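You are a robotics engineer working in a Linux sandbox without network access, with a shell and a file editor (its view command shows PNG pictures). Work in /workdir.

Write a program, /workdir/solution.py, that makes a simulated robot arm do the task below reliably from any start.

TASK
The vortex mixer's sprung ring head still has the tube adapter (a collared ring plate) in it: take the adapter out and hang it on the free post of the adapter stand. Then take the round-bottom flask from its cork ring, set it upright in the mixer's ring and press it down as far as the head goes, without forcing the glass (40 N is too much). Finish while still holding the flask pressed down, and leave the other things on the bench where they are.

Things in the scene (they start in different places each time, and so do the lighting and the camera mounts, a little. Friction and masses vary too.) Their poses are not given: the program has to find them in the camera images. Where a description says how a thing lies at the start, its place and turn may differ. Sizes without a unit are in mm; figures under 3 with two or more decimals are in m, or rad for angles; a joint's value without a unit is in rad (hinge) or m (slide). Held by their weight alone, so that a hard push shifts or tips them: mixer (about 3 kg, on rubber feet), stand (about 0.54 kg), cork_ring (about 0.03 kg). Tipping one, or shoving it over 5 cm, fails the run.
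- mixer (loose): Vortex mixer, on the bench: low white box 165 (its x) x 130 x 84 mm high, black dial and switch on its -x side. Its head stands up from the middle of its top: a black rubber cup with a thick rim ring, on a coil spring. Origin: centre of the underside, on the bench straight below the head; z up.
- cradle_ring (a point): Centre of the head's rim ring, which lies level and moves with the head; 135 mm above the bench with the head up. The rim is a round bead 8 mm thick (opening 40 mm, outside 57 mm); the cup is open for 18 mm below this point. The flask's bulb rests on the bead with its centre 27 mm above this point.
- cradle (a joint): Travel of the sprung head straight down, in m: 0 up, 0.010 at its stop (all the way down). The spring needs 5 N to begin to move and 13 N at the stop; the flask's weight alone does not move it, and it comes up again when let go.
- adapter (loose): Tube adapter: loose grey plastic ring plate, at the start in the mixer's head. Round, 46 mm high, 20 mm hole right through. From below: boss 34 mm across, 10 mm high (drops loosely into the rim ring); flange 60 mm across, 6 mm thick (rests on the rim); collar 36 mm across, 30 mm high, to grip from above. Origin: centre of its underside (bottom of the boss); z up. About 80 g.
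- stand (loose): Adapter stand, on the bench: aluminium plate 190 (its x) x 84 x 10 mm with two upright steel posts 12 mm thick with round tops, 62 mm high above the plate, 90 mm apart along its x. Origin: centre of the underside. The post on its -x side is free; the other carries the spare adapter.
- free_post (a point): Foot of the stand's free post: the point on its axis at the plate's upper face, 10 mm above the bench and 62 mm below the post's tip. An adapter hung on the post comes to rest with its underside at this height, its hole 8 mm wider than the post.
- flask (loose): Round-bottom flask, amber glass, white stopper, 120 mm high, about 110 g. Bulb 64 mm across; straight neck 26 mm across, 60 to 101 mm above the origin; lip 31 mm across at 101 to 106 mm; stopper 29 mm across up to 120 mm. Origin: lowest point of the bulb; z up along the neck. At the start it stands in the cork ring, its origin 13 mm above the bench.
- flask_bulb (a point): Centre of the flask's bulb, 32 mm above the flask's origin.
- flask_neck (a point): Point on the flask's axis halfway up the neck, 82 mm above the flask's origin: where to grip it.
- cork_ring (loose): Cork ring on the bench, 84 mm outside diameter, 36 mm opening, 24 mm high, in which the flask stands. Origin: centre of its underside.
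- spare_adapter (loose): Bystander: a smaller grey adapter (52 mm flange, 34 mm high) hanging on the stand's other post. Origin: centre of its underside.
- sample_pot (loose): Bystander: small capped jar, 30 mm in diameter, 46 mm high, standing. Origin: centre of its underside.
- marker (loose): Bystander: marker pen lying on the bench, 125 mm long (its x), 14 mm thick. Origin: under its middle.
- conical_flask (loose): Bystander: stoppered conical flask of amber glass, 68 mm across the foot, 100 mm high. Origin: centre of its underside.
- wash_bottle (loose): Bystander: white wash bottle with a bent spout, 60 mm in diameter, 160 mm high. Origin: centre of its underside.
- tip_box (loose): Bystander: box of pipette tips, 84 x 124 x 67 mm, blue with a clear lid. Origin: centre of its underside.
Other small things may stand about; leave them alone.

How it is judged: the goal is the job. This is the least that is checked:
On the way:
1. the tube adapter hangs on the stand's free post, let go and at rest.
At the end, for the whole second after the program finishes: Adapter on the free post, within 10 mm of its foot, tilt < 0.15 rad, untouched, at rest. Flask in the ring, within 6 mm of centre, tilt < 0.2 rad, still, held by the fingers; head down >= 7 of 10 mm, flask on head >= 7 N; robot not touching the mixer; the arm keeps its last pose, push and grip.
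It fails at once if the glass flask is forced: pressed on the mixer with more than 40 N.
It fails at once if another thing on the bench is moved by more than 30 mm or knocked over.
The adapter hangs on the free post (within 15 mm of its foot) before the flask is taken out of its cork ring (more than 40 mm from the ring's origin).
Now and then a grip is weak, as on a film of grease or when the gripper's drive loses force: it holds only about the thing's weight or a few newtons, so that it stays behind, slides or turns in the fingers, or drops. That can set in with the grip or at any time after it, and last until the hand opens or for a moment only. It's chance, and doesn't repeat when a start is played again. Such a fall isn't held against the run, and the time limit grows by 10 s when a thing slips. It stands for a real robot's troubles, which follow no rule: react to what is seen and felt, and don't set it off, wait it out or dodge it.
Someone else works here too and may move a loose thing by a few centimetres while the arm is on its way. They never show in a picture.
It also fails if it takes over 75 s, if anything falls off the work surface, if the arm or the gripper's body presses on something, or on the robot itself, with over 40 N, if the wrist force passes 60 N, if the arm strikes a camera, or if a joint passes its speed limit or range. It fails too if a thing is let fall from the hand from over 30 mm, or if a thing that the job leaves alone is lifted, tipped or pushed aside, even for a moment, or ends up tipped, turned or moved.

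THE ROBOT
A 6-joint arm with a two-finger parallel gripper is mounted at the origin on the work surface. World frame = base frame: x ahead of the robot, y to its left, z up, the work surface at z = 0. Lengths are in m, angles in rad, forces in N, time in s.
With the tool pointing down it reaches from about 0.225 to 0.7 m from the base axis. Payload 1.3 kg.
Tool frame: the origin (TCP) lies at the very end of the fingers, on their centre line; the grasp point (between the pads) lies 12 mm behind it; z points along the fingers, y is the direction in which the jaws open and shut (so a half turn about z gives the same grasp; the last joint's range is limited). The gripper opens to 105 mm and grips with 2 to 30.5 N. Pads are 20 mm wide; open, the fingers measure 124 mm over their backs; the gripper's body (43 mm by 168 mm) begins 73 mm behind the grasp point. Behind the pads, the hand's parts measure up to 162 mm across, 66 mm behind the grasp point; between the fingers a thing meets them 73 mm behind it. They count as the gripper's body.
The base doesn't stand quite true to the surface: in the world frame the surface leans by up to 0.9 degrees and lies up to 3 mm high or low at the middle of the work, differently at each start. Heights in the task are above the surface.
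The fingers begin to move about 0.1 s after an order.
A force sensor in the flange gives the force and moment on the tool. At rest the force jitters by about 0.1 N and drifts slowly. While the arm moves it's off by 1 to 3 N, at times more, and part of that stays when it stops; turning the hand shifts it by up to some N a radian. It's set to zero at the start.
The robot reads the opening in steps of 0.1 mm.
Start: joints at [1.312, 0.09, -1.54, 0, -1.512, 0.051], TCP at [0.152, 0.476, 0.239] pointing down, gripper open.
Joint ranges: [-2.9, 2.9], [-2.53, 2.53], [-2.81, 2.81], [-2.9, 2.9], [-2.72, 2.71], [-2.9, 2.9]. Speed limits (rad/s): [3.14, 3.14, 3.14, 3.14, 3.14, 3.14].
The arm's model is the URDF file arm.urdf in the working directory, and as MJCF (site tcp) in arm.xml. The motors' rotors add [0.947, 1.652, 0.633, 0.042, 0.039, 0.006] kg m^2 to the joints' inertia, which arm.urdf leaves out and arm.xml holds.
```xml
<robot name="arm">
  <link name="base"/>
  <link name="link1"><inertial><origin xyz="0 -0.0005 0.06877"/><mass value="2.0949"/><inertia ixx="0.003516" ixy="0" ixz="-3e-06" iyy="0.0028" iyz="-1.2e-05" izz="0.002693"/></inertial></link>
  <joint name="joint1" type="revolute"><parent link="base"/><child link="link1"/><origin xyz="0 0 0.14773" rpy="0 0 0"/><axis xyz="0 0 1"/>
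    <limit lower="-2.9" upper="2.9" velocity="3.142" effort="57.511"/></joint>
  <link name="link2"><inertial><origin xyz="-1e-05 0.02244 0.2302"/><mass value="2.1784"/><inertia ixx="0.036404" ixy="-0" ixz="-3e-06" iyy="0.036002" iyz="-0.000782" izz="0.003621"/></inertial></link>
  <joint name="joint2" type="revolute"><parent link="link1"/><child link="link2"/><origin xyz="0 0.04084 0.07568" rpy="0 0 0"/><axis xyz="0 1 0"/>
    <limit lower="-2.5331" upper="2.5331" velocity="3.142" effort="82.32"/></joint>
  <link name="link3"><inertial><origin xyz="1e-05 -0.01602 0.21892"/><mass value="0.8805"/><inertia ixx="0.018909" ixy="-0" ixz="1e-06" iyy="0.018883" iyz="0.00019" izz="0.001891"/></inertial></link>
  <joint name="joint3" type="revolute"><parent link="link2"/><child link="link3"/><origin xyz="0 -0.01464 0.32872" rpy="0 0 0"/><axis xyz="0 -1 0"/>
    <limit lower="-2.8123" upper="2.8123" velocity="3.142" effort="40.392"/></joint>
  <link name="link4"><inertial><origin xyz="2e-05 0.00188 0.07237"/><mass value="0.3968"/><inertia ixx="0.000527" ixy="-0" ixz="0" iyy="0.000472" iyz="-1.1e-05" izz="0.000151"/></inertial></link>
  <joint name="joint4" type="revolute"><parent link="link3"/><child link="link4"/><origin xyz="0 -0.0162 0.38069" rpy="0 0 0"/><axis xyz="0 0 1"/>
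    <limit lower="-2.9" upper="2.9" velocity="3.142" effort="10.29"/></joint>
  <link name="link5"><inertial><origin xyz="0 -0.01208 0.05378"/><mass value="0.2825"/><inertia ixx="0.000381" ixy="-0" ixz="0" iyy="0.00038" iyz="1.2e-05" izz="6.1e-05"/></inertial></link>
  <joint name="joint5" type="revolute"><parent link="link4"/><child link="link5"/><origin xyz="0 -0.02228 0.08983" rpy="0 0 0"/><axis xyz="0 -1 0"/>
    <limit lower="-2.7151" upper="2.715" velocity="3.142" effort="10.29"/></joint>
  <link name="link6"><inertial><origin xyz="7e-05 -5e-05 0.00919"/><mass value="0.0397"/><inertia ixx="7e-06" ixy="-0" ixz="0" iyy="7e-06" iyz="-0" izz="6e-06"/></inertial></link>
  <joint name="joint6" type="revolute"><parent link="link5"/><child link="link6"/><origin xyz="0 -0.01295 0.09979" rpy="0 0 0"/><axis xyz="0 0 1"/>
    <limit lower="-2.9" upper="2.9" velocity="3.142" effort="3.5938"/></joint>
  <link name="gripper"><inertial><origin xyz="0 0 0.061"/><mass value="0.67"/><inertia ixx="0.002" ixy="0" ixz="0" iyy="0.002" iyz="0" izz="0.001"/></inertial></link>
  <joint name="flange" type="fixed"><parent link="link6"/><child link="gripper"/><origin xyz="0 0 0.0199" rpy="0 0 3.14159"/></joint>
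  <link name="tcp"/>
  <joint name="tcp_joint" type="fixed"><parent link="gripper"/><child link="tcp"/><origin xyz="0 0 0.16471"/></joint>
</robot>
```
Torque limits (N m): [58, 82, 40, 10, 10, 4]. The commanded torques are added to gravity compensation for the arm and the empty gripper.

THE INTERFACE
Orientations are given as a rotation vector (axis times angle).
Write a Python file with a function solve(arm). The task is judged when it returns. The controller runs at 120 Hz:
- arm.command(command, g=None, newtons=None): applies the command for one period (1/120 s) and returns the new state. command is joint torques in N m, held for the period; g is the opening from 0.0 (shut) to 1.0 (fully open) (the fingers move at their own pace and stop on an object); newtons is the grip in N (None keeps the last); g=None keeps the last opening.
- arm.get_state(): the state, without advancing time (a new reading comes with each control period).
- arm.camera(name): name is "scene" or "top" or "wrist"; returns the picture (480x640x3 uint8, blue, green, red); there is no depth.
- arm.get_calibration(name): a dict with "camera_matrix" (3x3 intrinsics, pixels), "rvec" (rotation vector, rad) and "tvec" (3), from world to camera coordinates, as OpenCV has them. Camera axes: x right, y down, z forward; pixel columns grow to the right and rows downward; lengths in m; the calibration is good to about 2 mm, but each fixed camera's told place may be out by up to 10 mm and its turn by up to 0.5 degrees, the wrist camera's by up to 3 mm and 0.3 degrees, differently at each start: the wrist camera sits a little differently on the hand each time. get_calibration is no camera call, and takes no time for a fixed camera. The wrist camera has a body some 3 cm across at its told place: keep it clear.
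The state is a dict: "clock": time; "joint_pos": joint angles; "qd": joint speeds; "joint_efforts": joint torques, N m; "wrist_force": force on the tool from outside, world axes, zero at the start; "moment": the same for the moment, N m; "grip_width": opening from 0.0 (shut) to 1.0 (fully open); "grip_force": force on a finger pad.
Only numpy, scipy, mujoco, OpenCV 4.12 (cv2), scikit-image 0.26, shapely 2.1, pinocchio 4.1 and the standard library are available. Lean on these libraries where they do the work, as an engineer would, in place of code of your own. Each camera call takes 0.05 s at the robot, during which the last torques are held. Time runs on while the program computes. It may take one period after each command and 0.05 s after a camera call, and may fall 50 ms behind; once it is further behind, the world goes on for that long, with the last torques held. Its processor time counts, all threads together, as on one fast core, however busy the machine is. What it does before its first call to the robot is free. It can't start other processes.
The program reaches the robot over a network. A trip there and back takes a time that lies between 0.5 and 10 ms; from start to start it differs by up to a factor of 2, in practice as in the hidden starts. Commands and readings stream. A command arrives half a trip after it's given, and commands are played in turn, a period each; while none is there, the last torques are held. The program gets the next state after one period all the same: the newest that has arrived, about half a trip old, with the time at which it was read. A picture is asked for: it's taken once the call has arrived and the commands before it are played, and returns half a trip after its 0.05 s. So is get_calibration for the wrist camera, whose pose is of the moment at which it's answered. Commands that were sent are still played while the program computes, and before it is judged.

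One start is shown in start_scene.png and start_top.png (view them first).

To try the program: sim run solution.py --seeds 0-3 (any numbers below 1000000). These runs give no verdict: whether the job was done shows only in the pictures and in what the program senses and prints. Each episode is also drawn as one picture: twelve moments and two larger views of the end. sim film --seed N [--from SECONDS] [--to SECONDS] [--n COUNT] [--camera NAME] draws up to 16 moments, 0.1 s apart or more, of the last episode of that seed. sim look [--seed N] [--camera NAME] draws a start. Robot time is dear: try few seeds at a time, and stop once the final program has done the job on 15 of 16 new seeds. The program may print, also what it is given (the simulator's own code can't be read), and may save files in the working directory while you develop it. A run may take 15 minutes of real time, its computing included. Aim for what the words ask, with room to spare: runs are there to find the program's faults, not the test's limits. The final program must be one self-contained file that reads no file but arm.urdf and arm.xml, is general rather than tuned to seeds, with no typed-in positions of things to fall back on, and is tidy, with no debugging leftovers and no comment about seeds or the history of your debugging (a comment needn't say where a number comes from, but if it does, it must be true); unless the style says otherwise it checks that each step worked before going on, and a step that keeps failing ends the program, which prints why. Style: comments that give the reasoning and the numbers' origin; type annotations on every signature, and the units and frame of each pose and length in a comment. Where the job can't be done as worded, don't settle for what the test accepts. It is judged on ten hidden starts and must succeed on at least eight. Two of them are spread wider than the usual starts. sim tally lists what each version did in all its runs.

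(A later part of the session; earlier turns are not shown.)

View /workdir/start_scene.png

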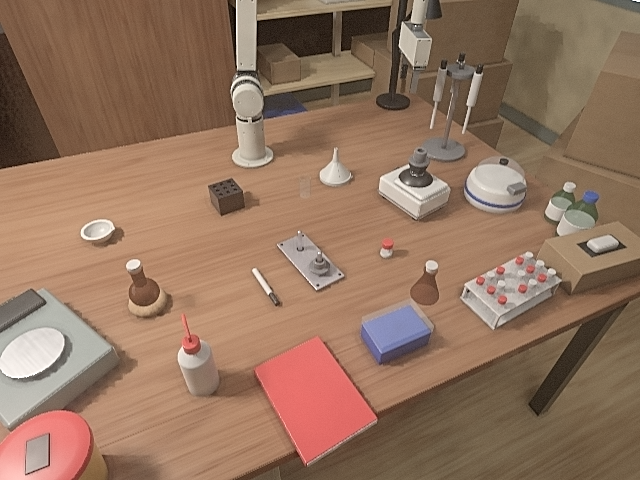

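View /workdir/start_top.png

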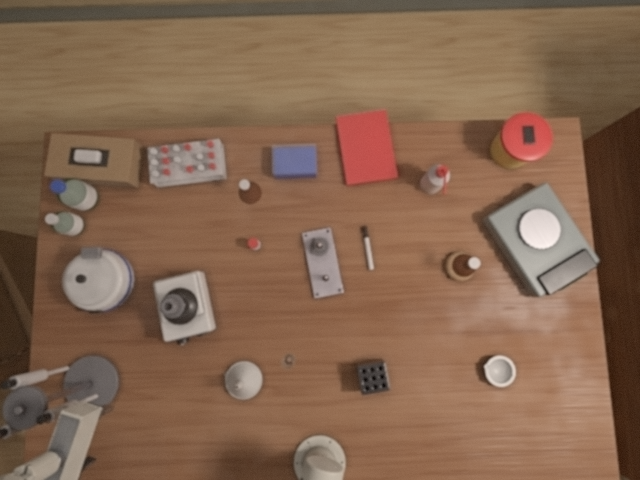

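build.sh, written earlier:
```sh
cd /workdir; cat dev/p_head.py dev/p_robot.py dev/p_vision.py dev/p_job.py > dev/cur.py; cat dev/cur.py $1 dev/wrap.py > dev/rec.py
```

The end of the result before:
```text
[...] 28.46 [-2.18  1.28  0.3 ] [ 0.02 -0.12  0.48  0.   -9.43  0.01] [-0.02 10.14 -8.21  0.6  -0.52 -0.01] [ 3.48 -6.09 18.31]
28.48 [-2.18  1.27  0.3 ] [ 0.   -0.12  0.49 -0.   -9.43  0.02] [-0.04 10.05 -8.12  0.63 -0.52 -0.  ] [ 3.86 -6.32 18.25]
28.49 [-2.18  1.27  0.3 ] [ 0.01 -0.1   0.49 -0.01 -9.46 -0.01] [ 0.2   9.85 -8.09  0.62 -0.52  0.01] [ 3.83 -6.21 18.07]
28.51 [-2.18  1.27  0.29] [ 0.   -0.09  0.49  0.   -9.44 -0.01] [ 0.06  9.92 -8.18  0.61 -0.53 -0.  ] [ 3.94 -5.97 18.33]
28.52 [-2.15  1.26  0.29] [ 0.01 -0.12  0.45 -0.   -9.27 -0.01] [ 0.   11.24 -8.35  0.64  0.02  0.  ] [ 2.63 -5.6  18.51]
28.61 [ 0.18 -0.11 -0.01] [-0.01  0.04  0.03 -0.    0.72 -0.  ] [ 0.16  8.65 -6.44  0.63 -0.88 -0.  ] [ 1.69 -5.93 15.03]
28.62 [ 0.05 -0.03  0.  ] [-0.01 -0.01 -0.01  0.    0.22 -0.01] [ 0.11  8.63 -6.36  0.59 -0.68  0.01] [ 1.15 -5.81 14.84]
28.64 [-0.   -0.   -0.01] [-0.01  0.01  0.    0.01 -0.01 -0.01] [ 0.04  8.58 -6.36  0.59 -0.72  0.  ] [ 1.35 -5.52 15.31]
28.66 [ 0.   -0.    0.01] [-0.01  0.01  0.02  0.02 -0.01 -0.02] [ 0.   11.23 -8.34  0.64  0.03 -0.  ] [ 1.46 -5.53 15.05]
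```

```bash
cd /workdir; python dev/show.py data/r220949980.pkl 13 18
```

View /tmp/m.png

```text
1 t=3.9 MIXER sup 1.00 [ 529.6 -339.     1.6] d [-1.4  3.   1.6] axis [0. 0.] tool [ 39.9  -3.4 253.4] 
2 t=5.2 MIXER sup 1.00 [ 529.6 -338.4    1.6] d [-0.1  0.7 -0. ] axis [0. 0.] tool [ 39.6  -0.3 255. ] 
3 t=6.5 MIXER sup 1.00 [ 530.  -337.9    1.6] d [0.5 0.4 0. ] axis [0. 0.] tool [ 39.5  -0.2 254.9] 
3 t=6.5 MIXER sup 1.00 [ 530.2 -338.6    1.6] d [ 0.2 -0.7 -0. ] axis [0. 0.] tool [ 40.2  -0.4 255. ] [  75.    -8.3 -143.8]
4 t=7.8 MIXER sup 1.00 [ 530.2 -338.5    1.4] d [ 0.   0.1 -0.2] axis [0. 0.] tool [ 39.8  -0.2 275.2] 
4 t=7.8 ADAPTER sup 0.96 [ 532.4 -338.5  133.3] d [ 2.2 -0.   2.9] axis [-10.2  -3. ] tool [ 41.7  -1.4 143.3] 
5 t=8.8 ADAPTER sup 0.84 [ 531.6 -338.6  131. ] d [-0.8 -0.  -2.3] axis [-3.6  1. ] tool [-0.4  0.6 68.3] 
6 t=9.7 ADAPTER sup 0.90 [ 531.2 -338.5  131.2] d [-0.5  0.1  0.2] axis [ 7.6 -5. ] tool [-0.4  0.4 21.1] 
7 t=10.5 ADAPTER sup 0.87 [ 531.2 -338.8  150.1] d [-0.3 -0.5  0.1] axis [  4.8 -11.4] tool [-0.5  0.6 21. ] 
8 t=13.1 ADAPTER sup 0.97 [547.7 197.9 181.1] d [ 0.4 -0.4  0.9] axis [-5.5 26.8] tool [-0.9  0.5 20.1] 
8 t=13.1 STAND sup 1.00 [591.1 236.9   1.3] d [3.1 2.9 1.3] axis [0. 0.] tool [ 29.2  48.5 200.5] 
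9 t=13.9 ADAPTER sup 0.86 [546.6 230.9  89.3] d [0.3 0.  0.9] axis [-3.5 16.3] tool [-0.6  0.6 19.9] 
9 t=13.9 STAND sup 1.00 [591.2 237.1   1.8] d [0.1 0.2 0.5] axis [0. 0.] tool [ -2.4  45.8 107.4] 
10 t=15.8 ADAPTER sup 0.80 [547.2 231.   13.6] d [ 0.6 -0.3 -0.2] axis [-3.   7.1] tool [-1.   0.9 20.8] 
10 t=15.8 STAND sup 1.00 [591.3 237.4   2.1] d [0.1 0.3 0.3] axis [0. 0.] tool [-0.7 45.4 32.3] 
11 t=17.2 STAND sup 1.00 [591.3 236.9   1.7] d [ 0.  -0.5 -0.4] axis [0. 0.] tool [ -4.   45.4 122.3] 
11 t=17.2 ADAPTER sup 0.82 [546.5 232.2  14. ] d [-0.2  1.2  2.3] axis [ 10.  -15.8] tool [ -2.5   0.4 110. ] 
12 t=19.4 FLASK sup 1.00 [645.3  90.3  13.9] d [-0.7 -0.7  0.9] axis [13.5 -4.1] tool [ 43.7  -2.4 219.2] 
13 t=20.2 FLASK sup 0.99 [645.1  90.   13.2] d [-0.2 -0.3 -0.7] axis [ 7.1 -5.7] tool [ -0.    0.4 140.7] 
14 t=21.5 FLASK sup 0.92 [645.6  89.9  14.8] d [ 0.5 -0.1  1.6] axis [ 4.7 -6.2] tool [ 1.   0.1 68.6] 
15 t=22.4 FLASK sup 0.91 [646.1  90.   34. ] d [ 0.2 -0.1  0.3] axis [ 3.  -9.6] tool [ 1.2  0.1 68.4] 
16 t=24.8 FLASK sup 0.95 [ 505.  -322.3  179. ] d [-0.  -0.1 -1. ] axis [-6.2 -1.2] tool [ 1.   0.1 69.5] 
16 t=24.8 MIXER sup 1.00 [ 530.2 -338.6    1.1] d [ 0.  -0.1 -0.3] axis [0. 0.] tool [ 32.7   0.1 247.2] 
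17 t=25.5 FLASK sup 0.96 [ 530.3 -338.3  151.3] d [0.  0.1 0.3] axis [ 0.6 -3.5] tool [ 1.  -0.  68.5] 
17 t=25.5 MIXER sup 1.00 [ 530.2 -338.6    0.7] d [-0.1  0.  -0.4] axis [0. 0.] tool [  2.7  -0.1 219.1] 
18 t=28.5 FLASK sup 0.95 [ 532.3 -339.8  120.8] d [-2.4  1.5 -1.4] axis [ 2.7 -6.7] tool [-1.8  0.1 70.1] 
18 t=28.5 MIXER sup 1.00 [ 532.9 -340.3    0.8] d [ 2.7 -1.7  0.1] axis [0. 0.] tool [ -1.7  -0.2 190.1]
```

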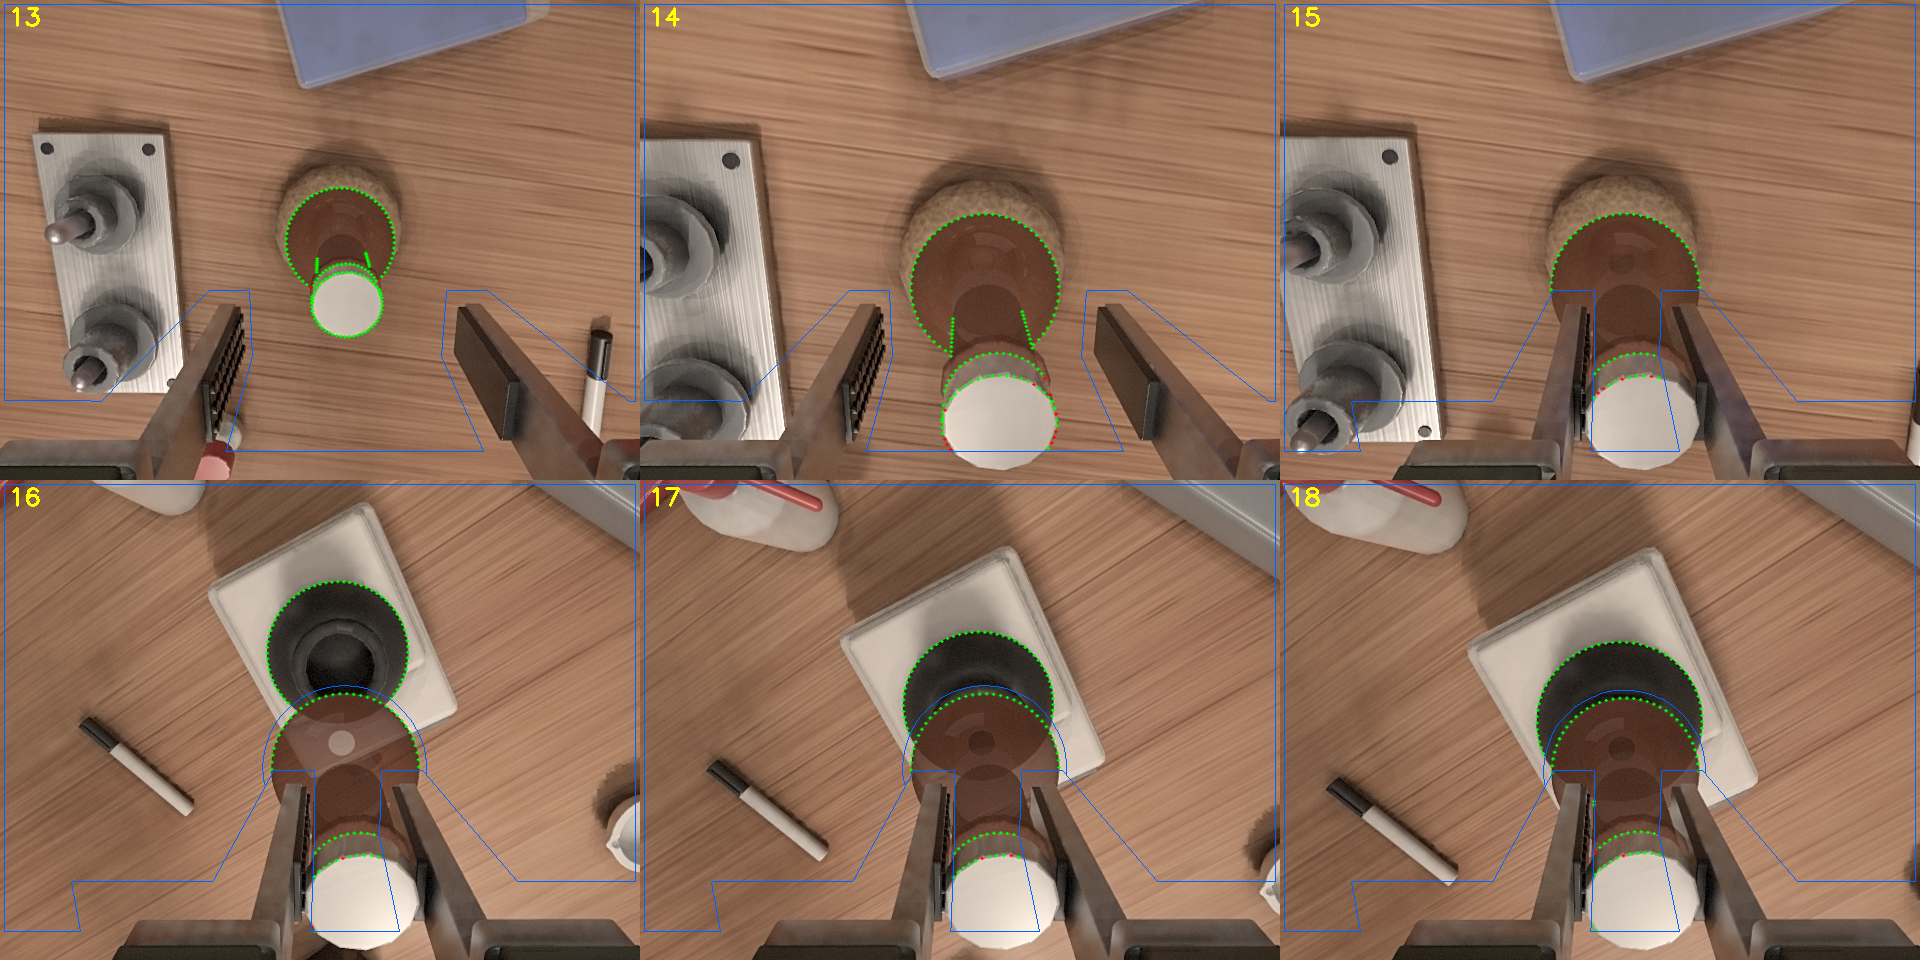

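```bash
cd /workdir; PYTHONPATH=dev python - <<'E'
from ed import *
between(Rb,"    def rest(","    def in_range",'''    def rest(self, seconds: float = 2 * DT) -> None:
        """Settle, then for `seconds` leave the arm to its joint friction and `push` alone.

        Those torques hold it still by themselves while a picture is taken and worked on.
        """
        for period in range(round(0.5 / DT)):
            self.track_joints(self.q_goal)
            if period >= 6 and np.abs(self.state["qd"]).max() < 0.006:
                break
        self.kinematics(self.q_goal)
        self.error_sum[:] = 0.0
        torque = self.jacobian()[:3].T @ self.push
        for _ in range(round(seconds / DT)):
            self.send(torque)

''')
sub(Rb,'''        self.error_sum[:] = 0.0
        self.hold(0.1)
''','''        self.error_sum[:] = 0.0
        self.hold(0.05)
''')
between(J,"        # The stop is hard","        try:\n            view = self.look()",'''        deadline, head_up = robot.clock + 5.0, robot.tool.p[2]
        # A bulb that has met one side of the ring first rolls home once the wrist yields,
        # and sheds a few newtons; so it is left to settle, and the load is topped up.
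        for _ in range(3):
            while load() < PRESS_FORCE and robot.tool.p[2] > floor and robot.clock < deadline:
                # The stop is hard (about 20 N/mm, measured), so it is approached slowly.
                creep(-0.012 if load() < 10.0 else -0.004)
                if load() < 3.5:             # N: the head does not start to move below 5
                    head_up = max(robot.tool.p[2], floor + HEAD_TRAVEL)
            robot.halt()
            robot.rest(0.2)
            robot.halt()
            if load() > PRESS_FORCE - 2.0 or robot.tool.p[2] < floor + 0.001:
                break
''')
E
cat > dev/inj.py <<'E'

# ---- dev fault injection ----
import json as _js
_I=_js.load(open('dev/inj.json'))
_send0=Robot.send; _ji=Job.__init__; _S={}
def _jinit(s,a): _ji(s,a); _S['job']=s
Job.__init__=_jinit
def _send(s,t):
    j=_S.get('job'); og,gg=s.opening_goal,s.grip_goal
    for k,f in enumerate(_I if j else []):
        st=_S.setdefault(k,{})
        if 't' not in st and j.held and j.held.name==f['item']:
            st.setdefault('t0',s.clock); st.setdefault('p0',s.goal.p)
            if (s.clock-st['t0']>=f.get('after',0) and level_distance(s.goal.p,st['p0'])>=f.get('dist',0) and (not f.get('press') or s.push[2]<-f['press'])):
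                st['t']=s.clock; print('INJECT',f,'t=%.1f'%s.clock,s.goal.p.round(3))
        if 't' in st and not st.get('done'):
            if f['kind']=='drop':
                if s.clock-st['t']<f.get('len',.3): s.opening_goal=j.held.width+.006 if j.held else og
                else: st['done']=1
            else:
                if og>0 or s.clock-st['t']>f.get('len',99): st['done']=1
                else: s.grip_goal=f.get('N',2)
    hide=s.grip_goal!=gg
    _send0(s,t); s.opening_goal,s.grip_goal=og,gg
    if hide: s.state=dict(s.state,grip_force=30.)
Robot.send=_send
E
sh dev/build.sh dev/inj.py; echo '[{"item":"adapter","kind":"drop","dist":0.17},{"item":"flask","kind":"weak","press":3}]' > dev/inj.json; sim run dev/rec.py --seeds 1-2 | grep -v drawn
```

```text
seed 1: ran (29.45 s, 3.39 s of it while the program computed)
  peaks (forces smoothed over 0.04 s; joint_speed as a share of its limit): {'wrist_N': 12.99, 'joint_speed': 0.54}
  printed:
    INJECT {'item': 'adapter', 'kind': 'drop', 'dist': 0.17} t=10.3 [0.492 0.204 0.201]
    11.2 s, move_adapter: the adapter has slipped out of the fingers
    17.6 s, move_adapter: the hand met something at [0.204 0.5   0.215]
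    20.9 s, move_adapter: the hand met something at [0.211 0.508 0.215]
    24.4 s, move_adapter: the hand met something at [0.21  0.508 0.215]
    28.1 s, move_adapter: the hand met something at [0.215 0.512 0.215]
    Giving up: move_adapter failed 5 times.
    saved data/r221289510.pkl
seed 2: ran (55.65 s, 7.47 s of it while the program computed)
  peaks (forces smoothed over 0.04 s; joint_speed as a share of its limit): {'wrist_N': 26.1, 'joint_speed': 0.54}
  printed:
    INJECT {'item': 'adapter', 'kind': 'drop', 'dist': 0.17} t=11.2 [ 0.495 -0.187  0.202]
    12.2 s, move_adapter: the adapter has slipped out of the fingers
    17.6 s, move_adapter: the adapter is not to be seen where it was
    27.1 s, move_adapter: the hand met something at [0.202 0.496 0.216]
    38.1 s, move_adapter: the hand met something at [ 0.528 -0.044  0.075]
    54.3 s, move_adapter: the hand met something at [ 0.532 -0.056  0.084]
    Giving up: move_adapter failed 5 times.
    saved data/r221353235.pkl
2 run
```

```bash
cd /workdir; python dev/show.py data/r221289510.pkl 7 13 | awk '$1>=7'; cp /tmp/m.png /tmp/m0.png; python dev/show.py data/r221353235.pkl 8 19 | awk '$1>=7'
```

View /tmp/m0.png

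View /tmp/m.png

```text
7 t=9.2 ADAPTER sup 0.88 [436.1 367.8 147.8] d [ 0.1 -0.3 -0. ] axis [16.6  9. ] tool [-0.4  0.3 20.3] 
8 t=13.1 STAND sup 0.00 [609.  30.   0.] d [0. 0. 0.] axis [0. 0.] tool [ 84.2   9.3 209.9] 
8 t=13.1 STAND sup 1.00 [615.6  15.7  -6.1] d [-1.5 -0.3 -6.1] axis [0. 0.] tool [ 89.8  24.1 216. ] 
8 t=13.1 ADAPTER sup 0.17 [573.7  27.8   2. ] d [ 2.5  5.1 -1.9] axis [-13.8 -42.3] tool [ 48.8   9.  208. ] 
8 t=13.1 ADAPTER sup 0.28 [555.6  43.6   6.7] d [-1.1  2.   0.5] axis [ 399.7 -418.5] tool [ 31.9  -8.  203.2] 
8 t=13.1 ADAPTER sup 0.23 [555.3   8.8   5.9] d [-1.4  0.5 -0.3] axis [392.7 359.7] tool [ 29.1  26.7 204. ] 
8 t=13.1 ADAPTER sup 0.24 [570.9  47.4   2.7] d [-2.4 -1.  -3.6] axis [  48.6 -495.5] tool [ 47.4 -10.6 207.3] 
8 t=13.1 ADAPTER sup 0.29 [591.1   4.7   5.7] d [ 1.  -1.3 -0.5] axis [-374.9  423.3] tool [ 64.6  33.3 204.2] 
8 t=13.1 ADAPTER sup 0.27 [573.4   3.   -0.9] d [ 0.1  1.6 -7.2] axis [-12.8 471.2] tool [ 46.8  33.7 210.9] 
10 t=16.1 ADAPTER sup 0.69 [170.1 527.   47.8] d [ 1.6 -2.5 13.9] axis [966.3   6.5] tool [ 64.3 -54.6 162.1] 
10 t=16.1 ADAPTER sup 0.40 [218.3 543.1  35.3] d [-0.7  0.3  1.3] axis [ -43.8 -967.5] tool [ 98.6 -17.1 174.6] 
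10 t=16.1 ADAPTER sup 0.51 [161.3 532.6  37.5] d [1.2 5.8 3.6] axis [ 885.  -219.1] tool [ 65.9 -65.  172.4] 
10 t=16.1 ADAPTER sup 0.48 [170.3 517.   39. ] d [1.2 0.3 5.1] axis [898.4 276.7] tool [ 55.3 -50.4 170.9] 
10 t=16.1 ADAPTER sup 0.36 [238.1 520.4  31.3] d [ 0.4  5.6 -2.6] axis [-934.2  206.5] tool [ 85.9  10.2 178.6] 
12 t=19.4 ADAPTER sup 0.65 [170.1 515.9  47.5] d [ 1.6  4.1 13.6] axis [968.1  11. ] tool [ 54.6 -49.7 162.4] 
12 t=19.4 ADAPTER sup 0.40 [217.7 543.3  34.5] d [-1.3  0.5  0.5] axis [ -31.9 -970. ] tool [ 98.7 -17.  175.4] 
12 t=19.4 ADAPTER sup 0.31 [244.4 546.9  35.7] d [0.1 0.2 1.7] axis [ 248.5 -928.9] tool [112.6   6.1 174.2] 
12 t=19.4 ADAPTER sup 0.39 [268.7 522.1  49.4] d [-3.1 -1.1 15.5] axis [-946.8   35.9] tool [ 99.5  38.2 160.5] 
12 t=19.4 ADAPTER sup 0.46 [170.4 513.9  39.3] d [ 1.2 -0.6  5.4] axis [899.6 274.1] tool [ 52.8 -48.7 170.6] 
14 t=22.9 ADAPTER sup 0.65 [170.  518.1  47.4] d [ 1.5  6.3 13.5] axis [969.1  -2.4] tool [ 56.5 -50.6 162.5] 
14 t=22.9 ADAPTER sup 0.47 [170.3 514.2  39.8] d [ 1.2 -0.3  5.8] axis [903. 277.] tool [ 53.1 -48.8 170.2] 
14 t=22.9 ADAPTER sup 0.37 [193.1 548.4  33.9] d [-0.5  1.5 -0. ] axis [-260.1 -928. ] tool [ 93.5 -41.5 176. ] 
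14 t=22.9 ADAPTER sup 0.44 [219.6 543.4  33.7] d [ 0.6  0.6 -0.2] axis [ -76.8 -972.8] tool [ 99.5 -15.3 176.2] 
14 t=22.9 ADAPTER sup 0.41 [243.9 546.9  36.2] d [-0.4  0.2  2.2] axis [ 286.4 -925.2] tool [112.4   5.6 173.8] 
16 t=26.4 ADAPTER sup 0.71 [170.2 511.6  47.9] d [ 1.7  4.3 14. ] axis [968.6   1.3] tool [ 50.7 -47.8 162. ] 
16 t=26.4 ADAPTER sup 0.45 [219.4 543.5  33. ] d [ 0.4  0.7 -1. ] axis [ -75.6 -975.1] tool [ 99.5 -15.4 176.9] 
16 t=26.4 ADAPTER sup 0.46 [170.2 511.6  37.2] d [ 1.1 -2.9  3.3] axis [899.4 266.7] tool [ 50.7 -47.8 172.7] 
16 t=26.4 ADAPTER sup 0.36 [272.2 524.4  38.4] d [ 0.4 -5.5  4.5] axis [-914.4  103.2] tool [103.   40.6 171.5] 
16 t=26.4 ADAPTER sup 0.39 [243.9 547.1  36.7] d [-0.4  0.4  2.7] axis [ 284.5 -926.2] tool [112.6   5.7 173.2] 
7 t=9.8 ADAPTER sup 0.87 [583.3 -38.9 144.6] d [-0.2  0.2  0.2] axis [ 7.6 -8.4] tool [-1.4 -0.2 21.8] 
8 t=14.6 STAND sup 1.00 [ 432.  -371.5   -7.1] d [-9.  -2.5 -7.1] axis [0. 0.] tool [ 79.8   5.9 217. ] 
8 t=14.6 ADAPTER sup 0.28 [ 402.4 -341.2   -0.2] d [ 4.2  0.7 -3.1] axis [-25.2  -5.9] tool [ 37.7   1.8 210.2] 
8 t=14.6 ADAPTER sup 0.59 [ 447.9 -407.5   -3. ] d [-4.9 -7.1 -6.5] axis [378.6 111. ] tool [115.1  23.3 213. ] 
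8 t=14.6 ADAPTER sup 0.56 [ 444.2 -408.3   -3.2] d [ 2.3 -7.8 -8.5] axis [480.4 135.1] tool [112.9  26.2 213.2] 
8 t=14.6 ADAPTER sup 0.49 [ 450.9 -387.    -6.3] d [  2.2  -3.3 -11.6] axis [ 319.5 -325.5] tool [104.3   5.6 216.2] 
8 t=14.6 ADAPTER sup 0.31 [ 398.2 -316.4    8.1] d [-2.1  1.9  2.8] axis [  42.8 -585.2] tool [ 18.5 -14.6 201.9] 
8 t=14.6 ADAPTER sup 0.50 [ 458.3 -400.1   -3.9] d [ 1.5 -3.7 -7.3] axis [   7.5 -219.5] tool [118.4  10.9 213.8] 
9 t=17.5 ADAPTER sup 0.42 [ 445.2 -407.4  -12. ] d [-2.6  0.1 -9. ] axis [262.5 161.8] tool [ 0.  -1.7 75.5] 
9 t=17.5 ADAPTER sup 0.47 [ 475.9 -404.9   -6.2] d [-0.7  1.2 -2.1] axis [-194.2   70.7] tool [ 19.2 -19.4  58.2] 
9 t=17.5 ADAPTER sup 0.45 [ 462.  -399.7   -6. ] d [-3.   1.5 -2.9] axis [ 390.1 -150.3] tool [  5.7 -15.2  62.7] 
9 t=17.5 ADAPTER sup 0.47 [ 461.3 -408.8   -5.5] d [-1.  -2.6 -1.4] axis [ 86.7 146.8] tool [11.1 -7.8 63.5] 
9 t=17.5 ADAPTER sup 0.49 [ 486.3 -431.4   -3.4] d [-1.  -0.7 -0.9] axis [ 12.3 499.4] tool [43.6 -4.7 54.7] 
9 t=17.5 ADAPTER sup 0.50 [ 455.8 -405.3   -0.3] d [-0.1 -0.3  1.5] axis [546.6 -51.5] tool [ 3.7 -5.6 60.5] 
11 t=24.3 ADAPTER sup 0.54 [112.3 492.3  40.6] d [1.9 5.3 6.7] axis [910.2  27.9] tool [  6.2 -53.8 169.4] 
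11 t=24.3 ADAPTER sup 0.38 [211.1 566.8  40.4] d [-1.2 -0.1  6.5] axis [   6.2 -923.3] tool [108.9  15.3 169.5] 
11 t=24.3 ADAPTER sup 0.38 [170.6 561.   37.9] d [-0.5  0.8  4. ] axis [-614.9 -739.5] tool [ 90.2 -21.1 172. ] 
11 t=24.3 ADAPTER sup 0.36 [160.3 532.6  33.8] d [ 0.5 -1.2 -0.1] axis [-936.4  -11.3] tool [ 60.  -21.6 176.1] 
11 t=24.3 ADAPTER sup 0.37 [149.3 514.2  36.2] d [1.  2.1 2.3] axis [-882.7  228.9] tool [ 39.  -25.9 173.8] 
12 t=25.6 ADAPTER sup 0.69 [160.8 524.5  28.8] d [-0.5  1.7 -5.1] axis [955.2  31.3] tool [ 58.1 -79.6 181.1] 
12 t=25.6 ADAPTER sup 0.48 [247.  511.1  32. ] d [ 0.4  1.3 -1.9] axis [-949.5   17.6] tool [ 83.   4. 178.] 
12 t=25.6 ADAPTER sup 0.38 [282.2 526.6  32.5] d [ 0.2 -0.6 -1.4] axis [-935.7 -154.6] tool [112.1  29.1 177.5] 
12 t=25.6 ADAPTER sup 0.42 [169.3 520.   44.7] d [ 0.6  3.4 10.8] axis [879.1 196.6] tool [ 57.6 -70.  165.3] 
12 t=25.6 ADAPTER sup 0.21 [230.7 443.7  38. ] d [0.1 1.4 4.1] axis [ 869.1 -234.8] tool [ 15.1  18.2 172. ] 
14 t=29.0 ADAPTER sup 0.44 [142.2 524.4  48.7] d [ 2.3  4.8 14.8] axis [956.9  34.3] tool [ 47.9 -39.6 161.2] 
14 t=29.0 ADAPTER sup 0.37 [150.3 524.4  37.8] d [0.9 2.5 3.9] axis [-907.1  -56.6] tool [ 50.7 -32.  172.2] 
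14 t=29.0 ADAPTER sup 0.41 [160.2 535.5  30.8] d [ 0.   4.1 -3.1] axis [-930.9  209. ] tool [ 64.4 -26.3 179.2] 
14 t=29.0 ADAPTER sup 0.39 [149.2 536.6  29.8] d [-0.1  2.1 -4.1] axis [ 864.7 -257.5] tool [ 61.8 -37.1 180.2] 
14 t=29.0 ADAPTER sup 0.30 [208.1 567.7  37.2] d [ 0.3 -0.2  3.3] axis [-237.  -880.7] tool [110.7   8.2 172.7] 
15 t=30.2 ADAPTER sup 0.47 [247.4 511.2  31.7] d [ 0.  -0.1 -2.2] axis [-953.7   16.5] tool [ 84.7   0.2 178.2] 
15 t=30.2 ADAPTER sup 0.44 [220.2 510.   27.9] d [ 0.4  3.5 -6. ] axis [949.2   3. ] tool [ 71.7 -23.7 182.1] 
15 t=30.2 ADAPTER sup 0.35 [265.1 516.9  28.1] d [ 0.4  0.6 -5.8] axis [-883.4  240.6] tool [ 97.5  13.7 181.9] 
15 t=30.2 ADAPTER sup 0.52 [196.2 516.7  29. ] d [ 0.2  3.1 -4.9] axis [955.4 142.5] tool [ 67.3 -48.3 181. ] 
15 t=30.2 ADAPTER sup 0.31 [220.6 463.6  31. ] d [ 0.2  2.1 -2.9] axis [ 911.3 -202.7] tool [ 30.2  -3.2 179. ] 
16 t=32.7 ADAPTER sup 0.49 [564.6 -36.   69.3] d [ -7.3  -0.5 -15.7] axis [36.4 40.4] tool [ -1.9  -3.1 140.8] 
16 t=32.7 ADAPTER sup 0.58 [574.  -32.1  25.8] d [-3.5 -0.7 -8.1] axis [-908.3 -263.3] tool [  7.2  -7.6 184.2] 
16 t=32.7 ADAPTER sup 0.53 [591.5 -29.8 113.4] d [-1.9  1.4 -5.5] axis [-771.1 -491. ] tool [ 24.6 -11.1  96.7] 
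16 t=32.7 ADAPTER sup 0.56 [589.7 -28.1 113.3] d [-1.4 -0.  -5.6] axis [-642.2 -661.2] tool [ 22.7 -12.7  96.7] 
16 t=32.7 ADAPTER sup 0.58 [575.4 -35.3  26. ] d [-2.6  2.2 -7.9] axis [-948.1 -117.3] tool [  8.8  -4.5 184. ] 
17 t=42.7 MIXER sup 0.99 [583.7 -38.5  -5.5] d [-0.  0. -0.] axis [0. 0.] tool [ 40.1   0.  274.7] 
17 t=42.7 ADAPTER sup 0.57 [581.  -40.2 128.9] d [-2.7 -1.7  5.4] axis [40.2 57.5] tool [ 37.4   1.9 140.3] 
17 t=42.7 ADAPTER sup 0.57 [585.  -52.2 130. ] d [-0.5 -0.   4.1] axis [ 28.2 517.3] tool [ 42.2  13.6 139.2] 
17 t=42.7 ADAPTER sup 0.51 [573.1 -36.5 133.4] d [-0.5  2.   7.6] axis [527.7 -38.4] tool [ 29.3  -1.3 135.8] 
17 t=42.7 ADAPTER sup 0.53 [583.4 -52.9 135.6] d [-1.5  0.3  9.7] axis [416.7 410.1] tool [ 40.6  14.4 133.6] 
17 t=42.7 ADAPTER sup 0.51 [578.  -40.6 126.3] d [-1.2 -2.8  2.3] axis [204.1 240.2] tool [ 34.4   2.5 142.9] 
17 t=42.7 ADAPTER sup 0.60 [586.3 -41.8 117.7] d [-1.  -1.1 -6.3] axis [ -5.2 285.3] tool [ 42.8   3.1 151.5] 
19 t=46.1 ADAPTER sup 0.55 [112.3 484.   40.3] d [ 1.9 -0.8  6.4] axis [913.   17.2] tool [ -1.6 -50.9 169.7] 
19 t=46.1 ADAPTER sup 0.37 [211.6 565.6  38.5] d [-0.6 -1.3  4.6] axis [  -6.9 -942.1] tool [107.9  16.4 171.4] 
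19 t=46.1 ADAPTER sup 0.42 [170.1 561.   36.4] d [-1.   0.7  2.5] axis [-615.6 -739.9] tool [ 90.  -21.4 173.6] 
19 t=46.1 ADAPTER sup 0.38 [195.  546.6  33.6] d [-0.9  0.5 -0.3] axis [-189.7 -914.9] tool [ 84.5   6.9 176.3] 
19 t=46.1 ADAPTER sup 0.42 [160.2 535.   33.1] d [-1.4  0.6 -0.8] axis [-908.2  216.8] tool [ 62.2 -22.2 176.8] 
20 t=47.2 ADAPTER sup 0.43 [169.  522.   45.1] d [ 1.  -0.8 11.2] axis [913.8 -16.8] tool [ 59.4 -70.9 164.9] 
20 t=47.2 ADAPTER sup 0.55 [273.6 523.6  41.3] d [0.2 0.3 7.4] axis [-955.7  -43.7] tool [105.7  22.9 168.6] 
20 t=47.2 ADAPTER sup 0.53 [282.  527.   35.4] d [ 0.1 -0.2  1.4] axis [-959.   -72.8] tool [112.4  29.  174.6] 
20 t=47.2 ADAPTER sup 0.43 [255.3 511.9  30.9] d [ 0.3 -0.7 -3. ] axis [-887.4  242.7] tool [ 87.3  11.3 179. ] 
20 t=47.2 ADAPTER sup 0.50 [169.3 513.6  38. ] d [0.7 1.4 4. ] axis [866.8 208.6] tool [ 51.9 -67.1 172. ] 
21 t=49.6 ADAPTER sup 0.60 [564.7 -36.5  70.1] d [ -7.1  -1.  -14.9] axis [20.3 69.1] tool [ -1.7  -2.6 139.9] 
21 t=49.6 ADAPTER sup 0.57 [591.5 -30.5 110.9] d [-1.9  0.7 -8.1] axis [-796.8 -467.1] tool [ 24.6 -10.4  99.2] 
21 t=49.6 ADAPTER sup 0.59 [573.6 -30.4  30.6] d [-1.7 -1.3 -3.4] axis [-873.8 -332.5] tool [  6.7  -9.2 179.5] 
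21 t=49.6 ADAPTER sup 0.61 [574.  -29.3  29. ] d [-4.4  3.  -4.9] axis [-807.  -485.2] tool [  7.  -10.4 181.1] 
21 t=49.6 ADAPTER sup 0.59 [575.6 -38.1  23.6] d [ -2.5  -0.6 -10.3] axis [-959.8  -41.8] tool [  9.2  -1.8 186.4]
```

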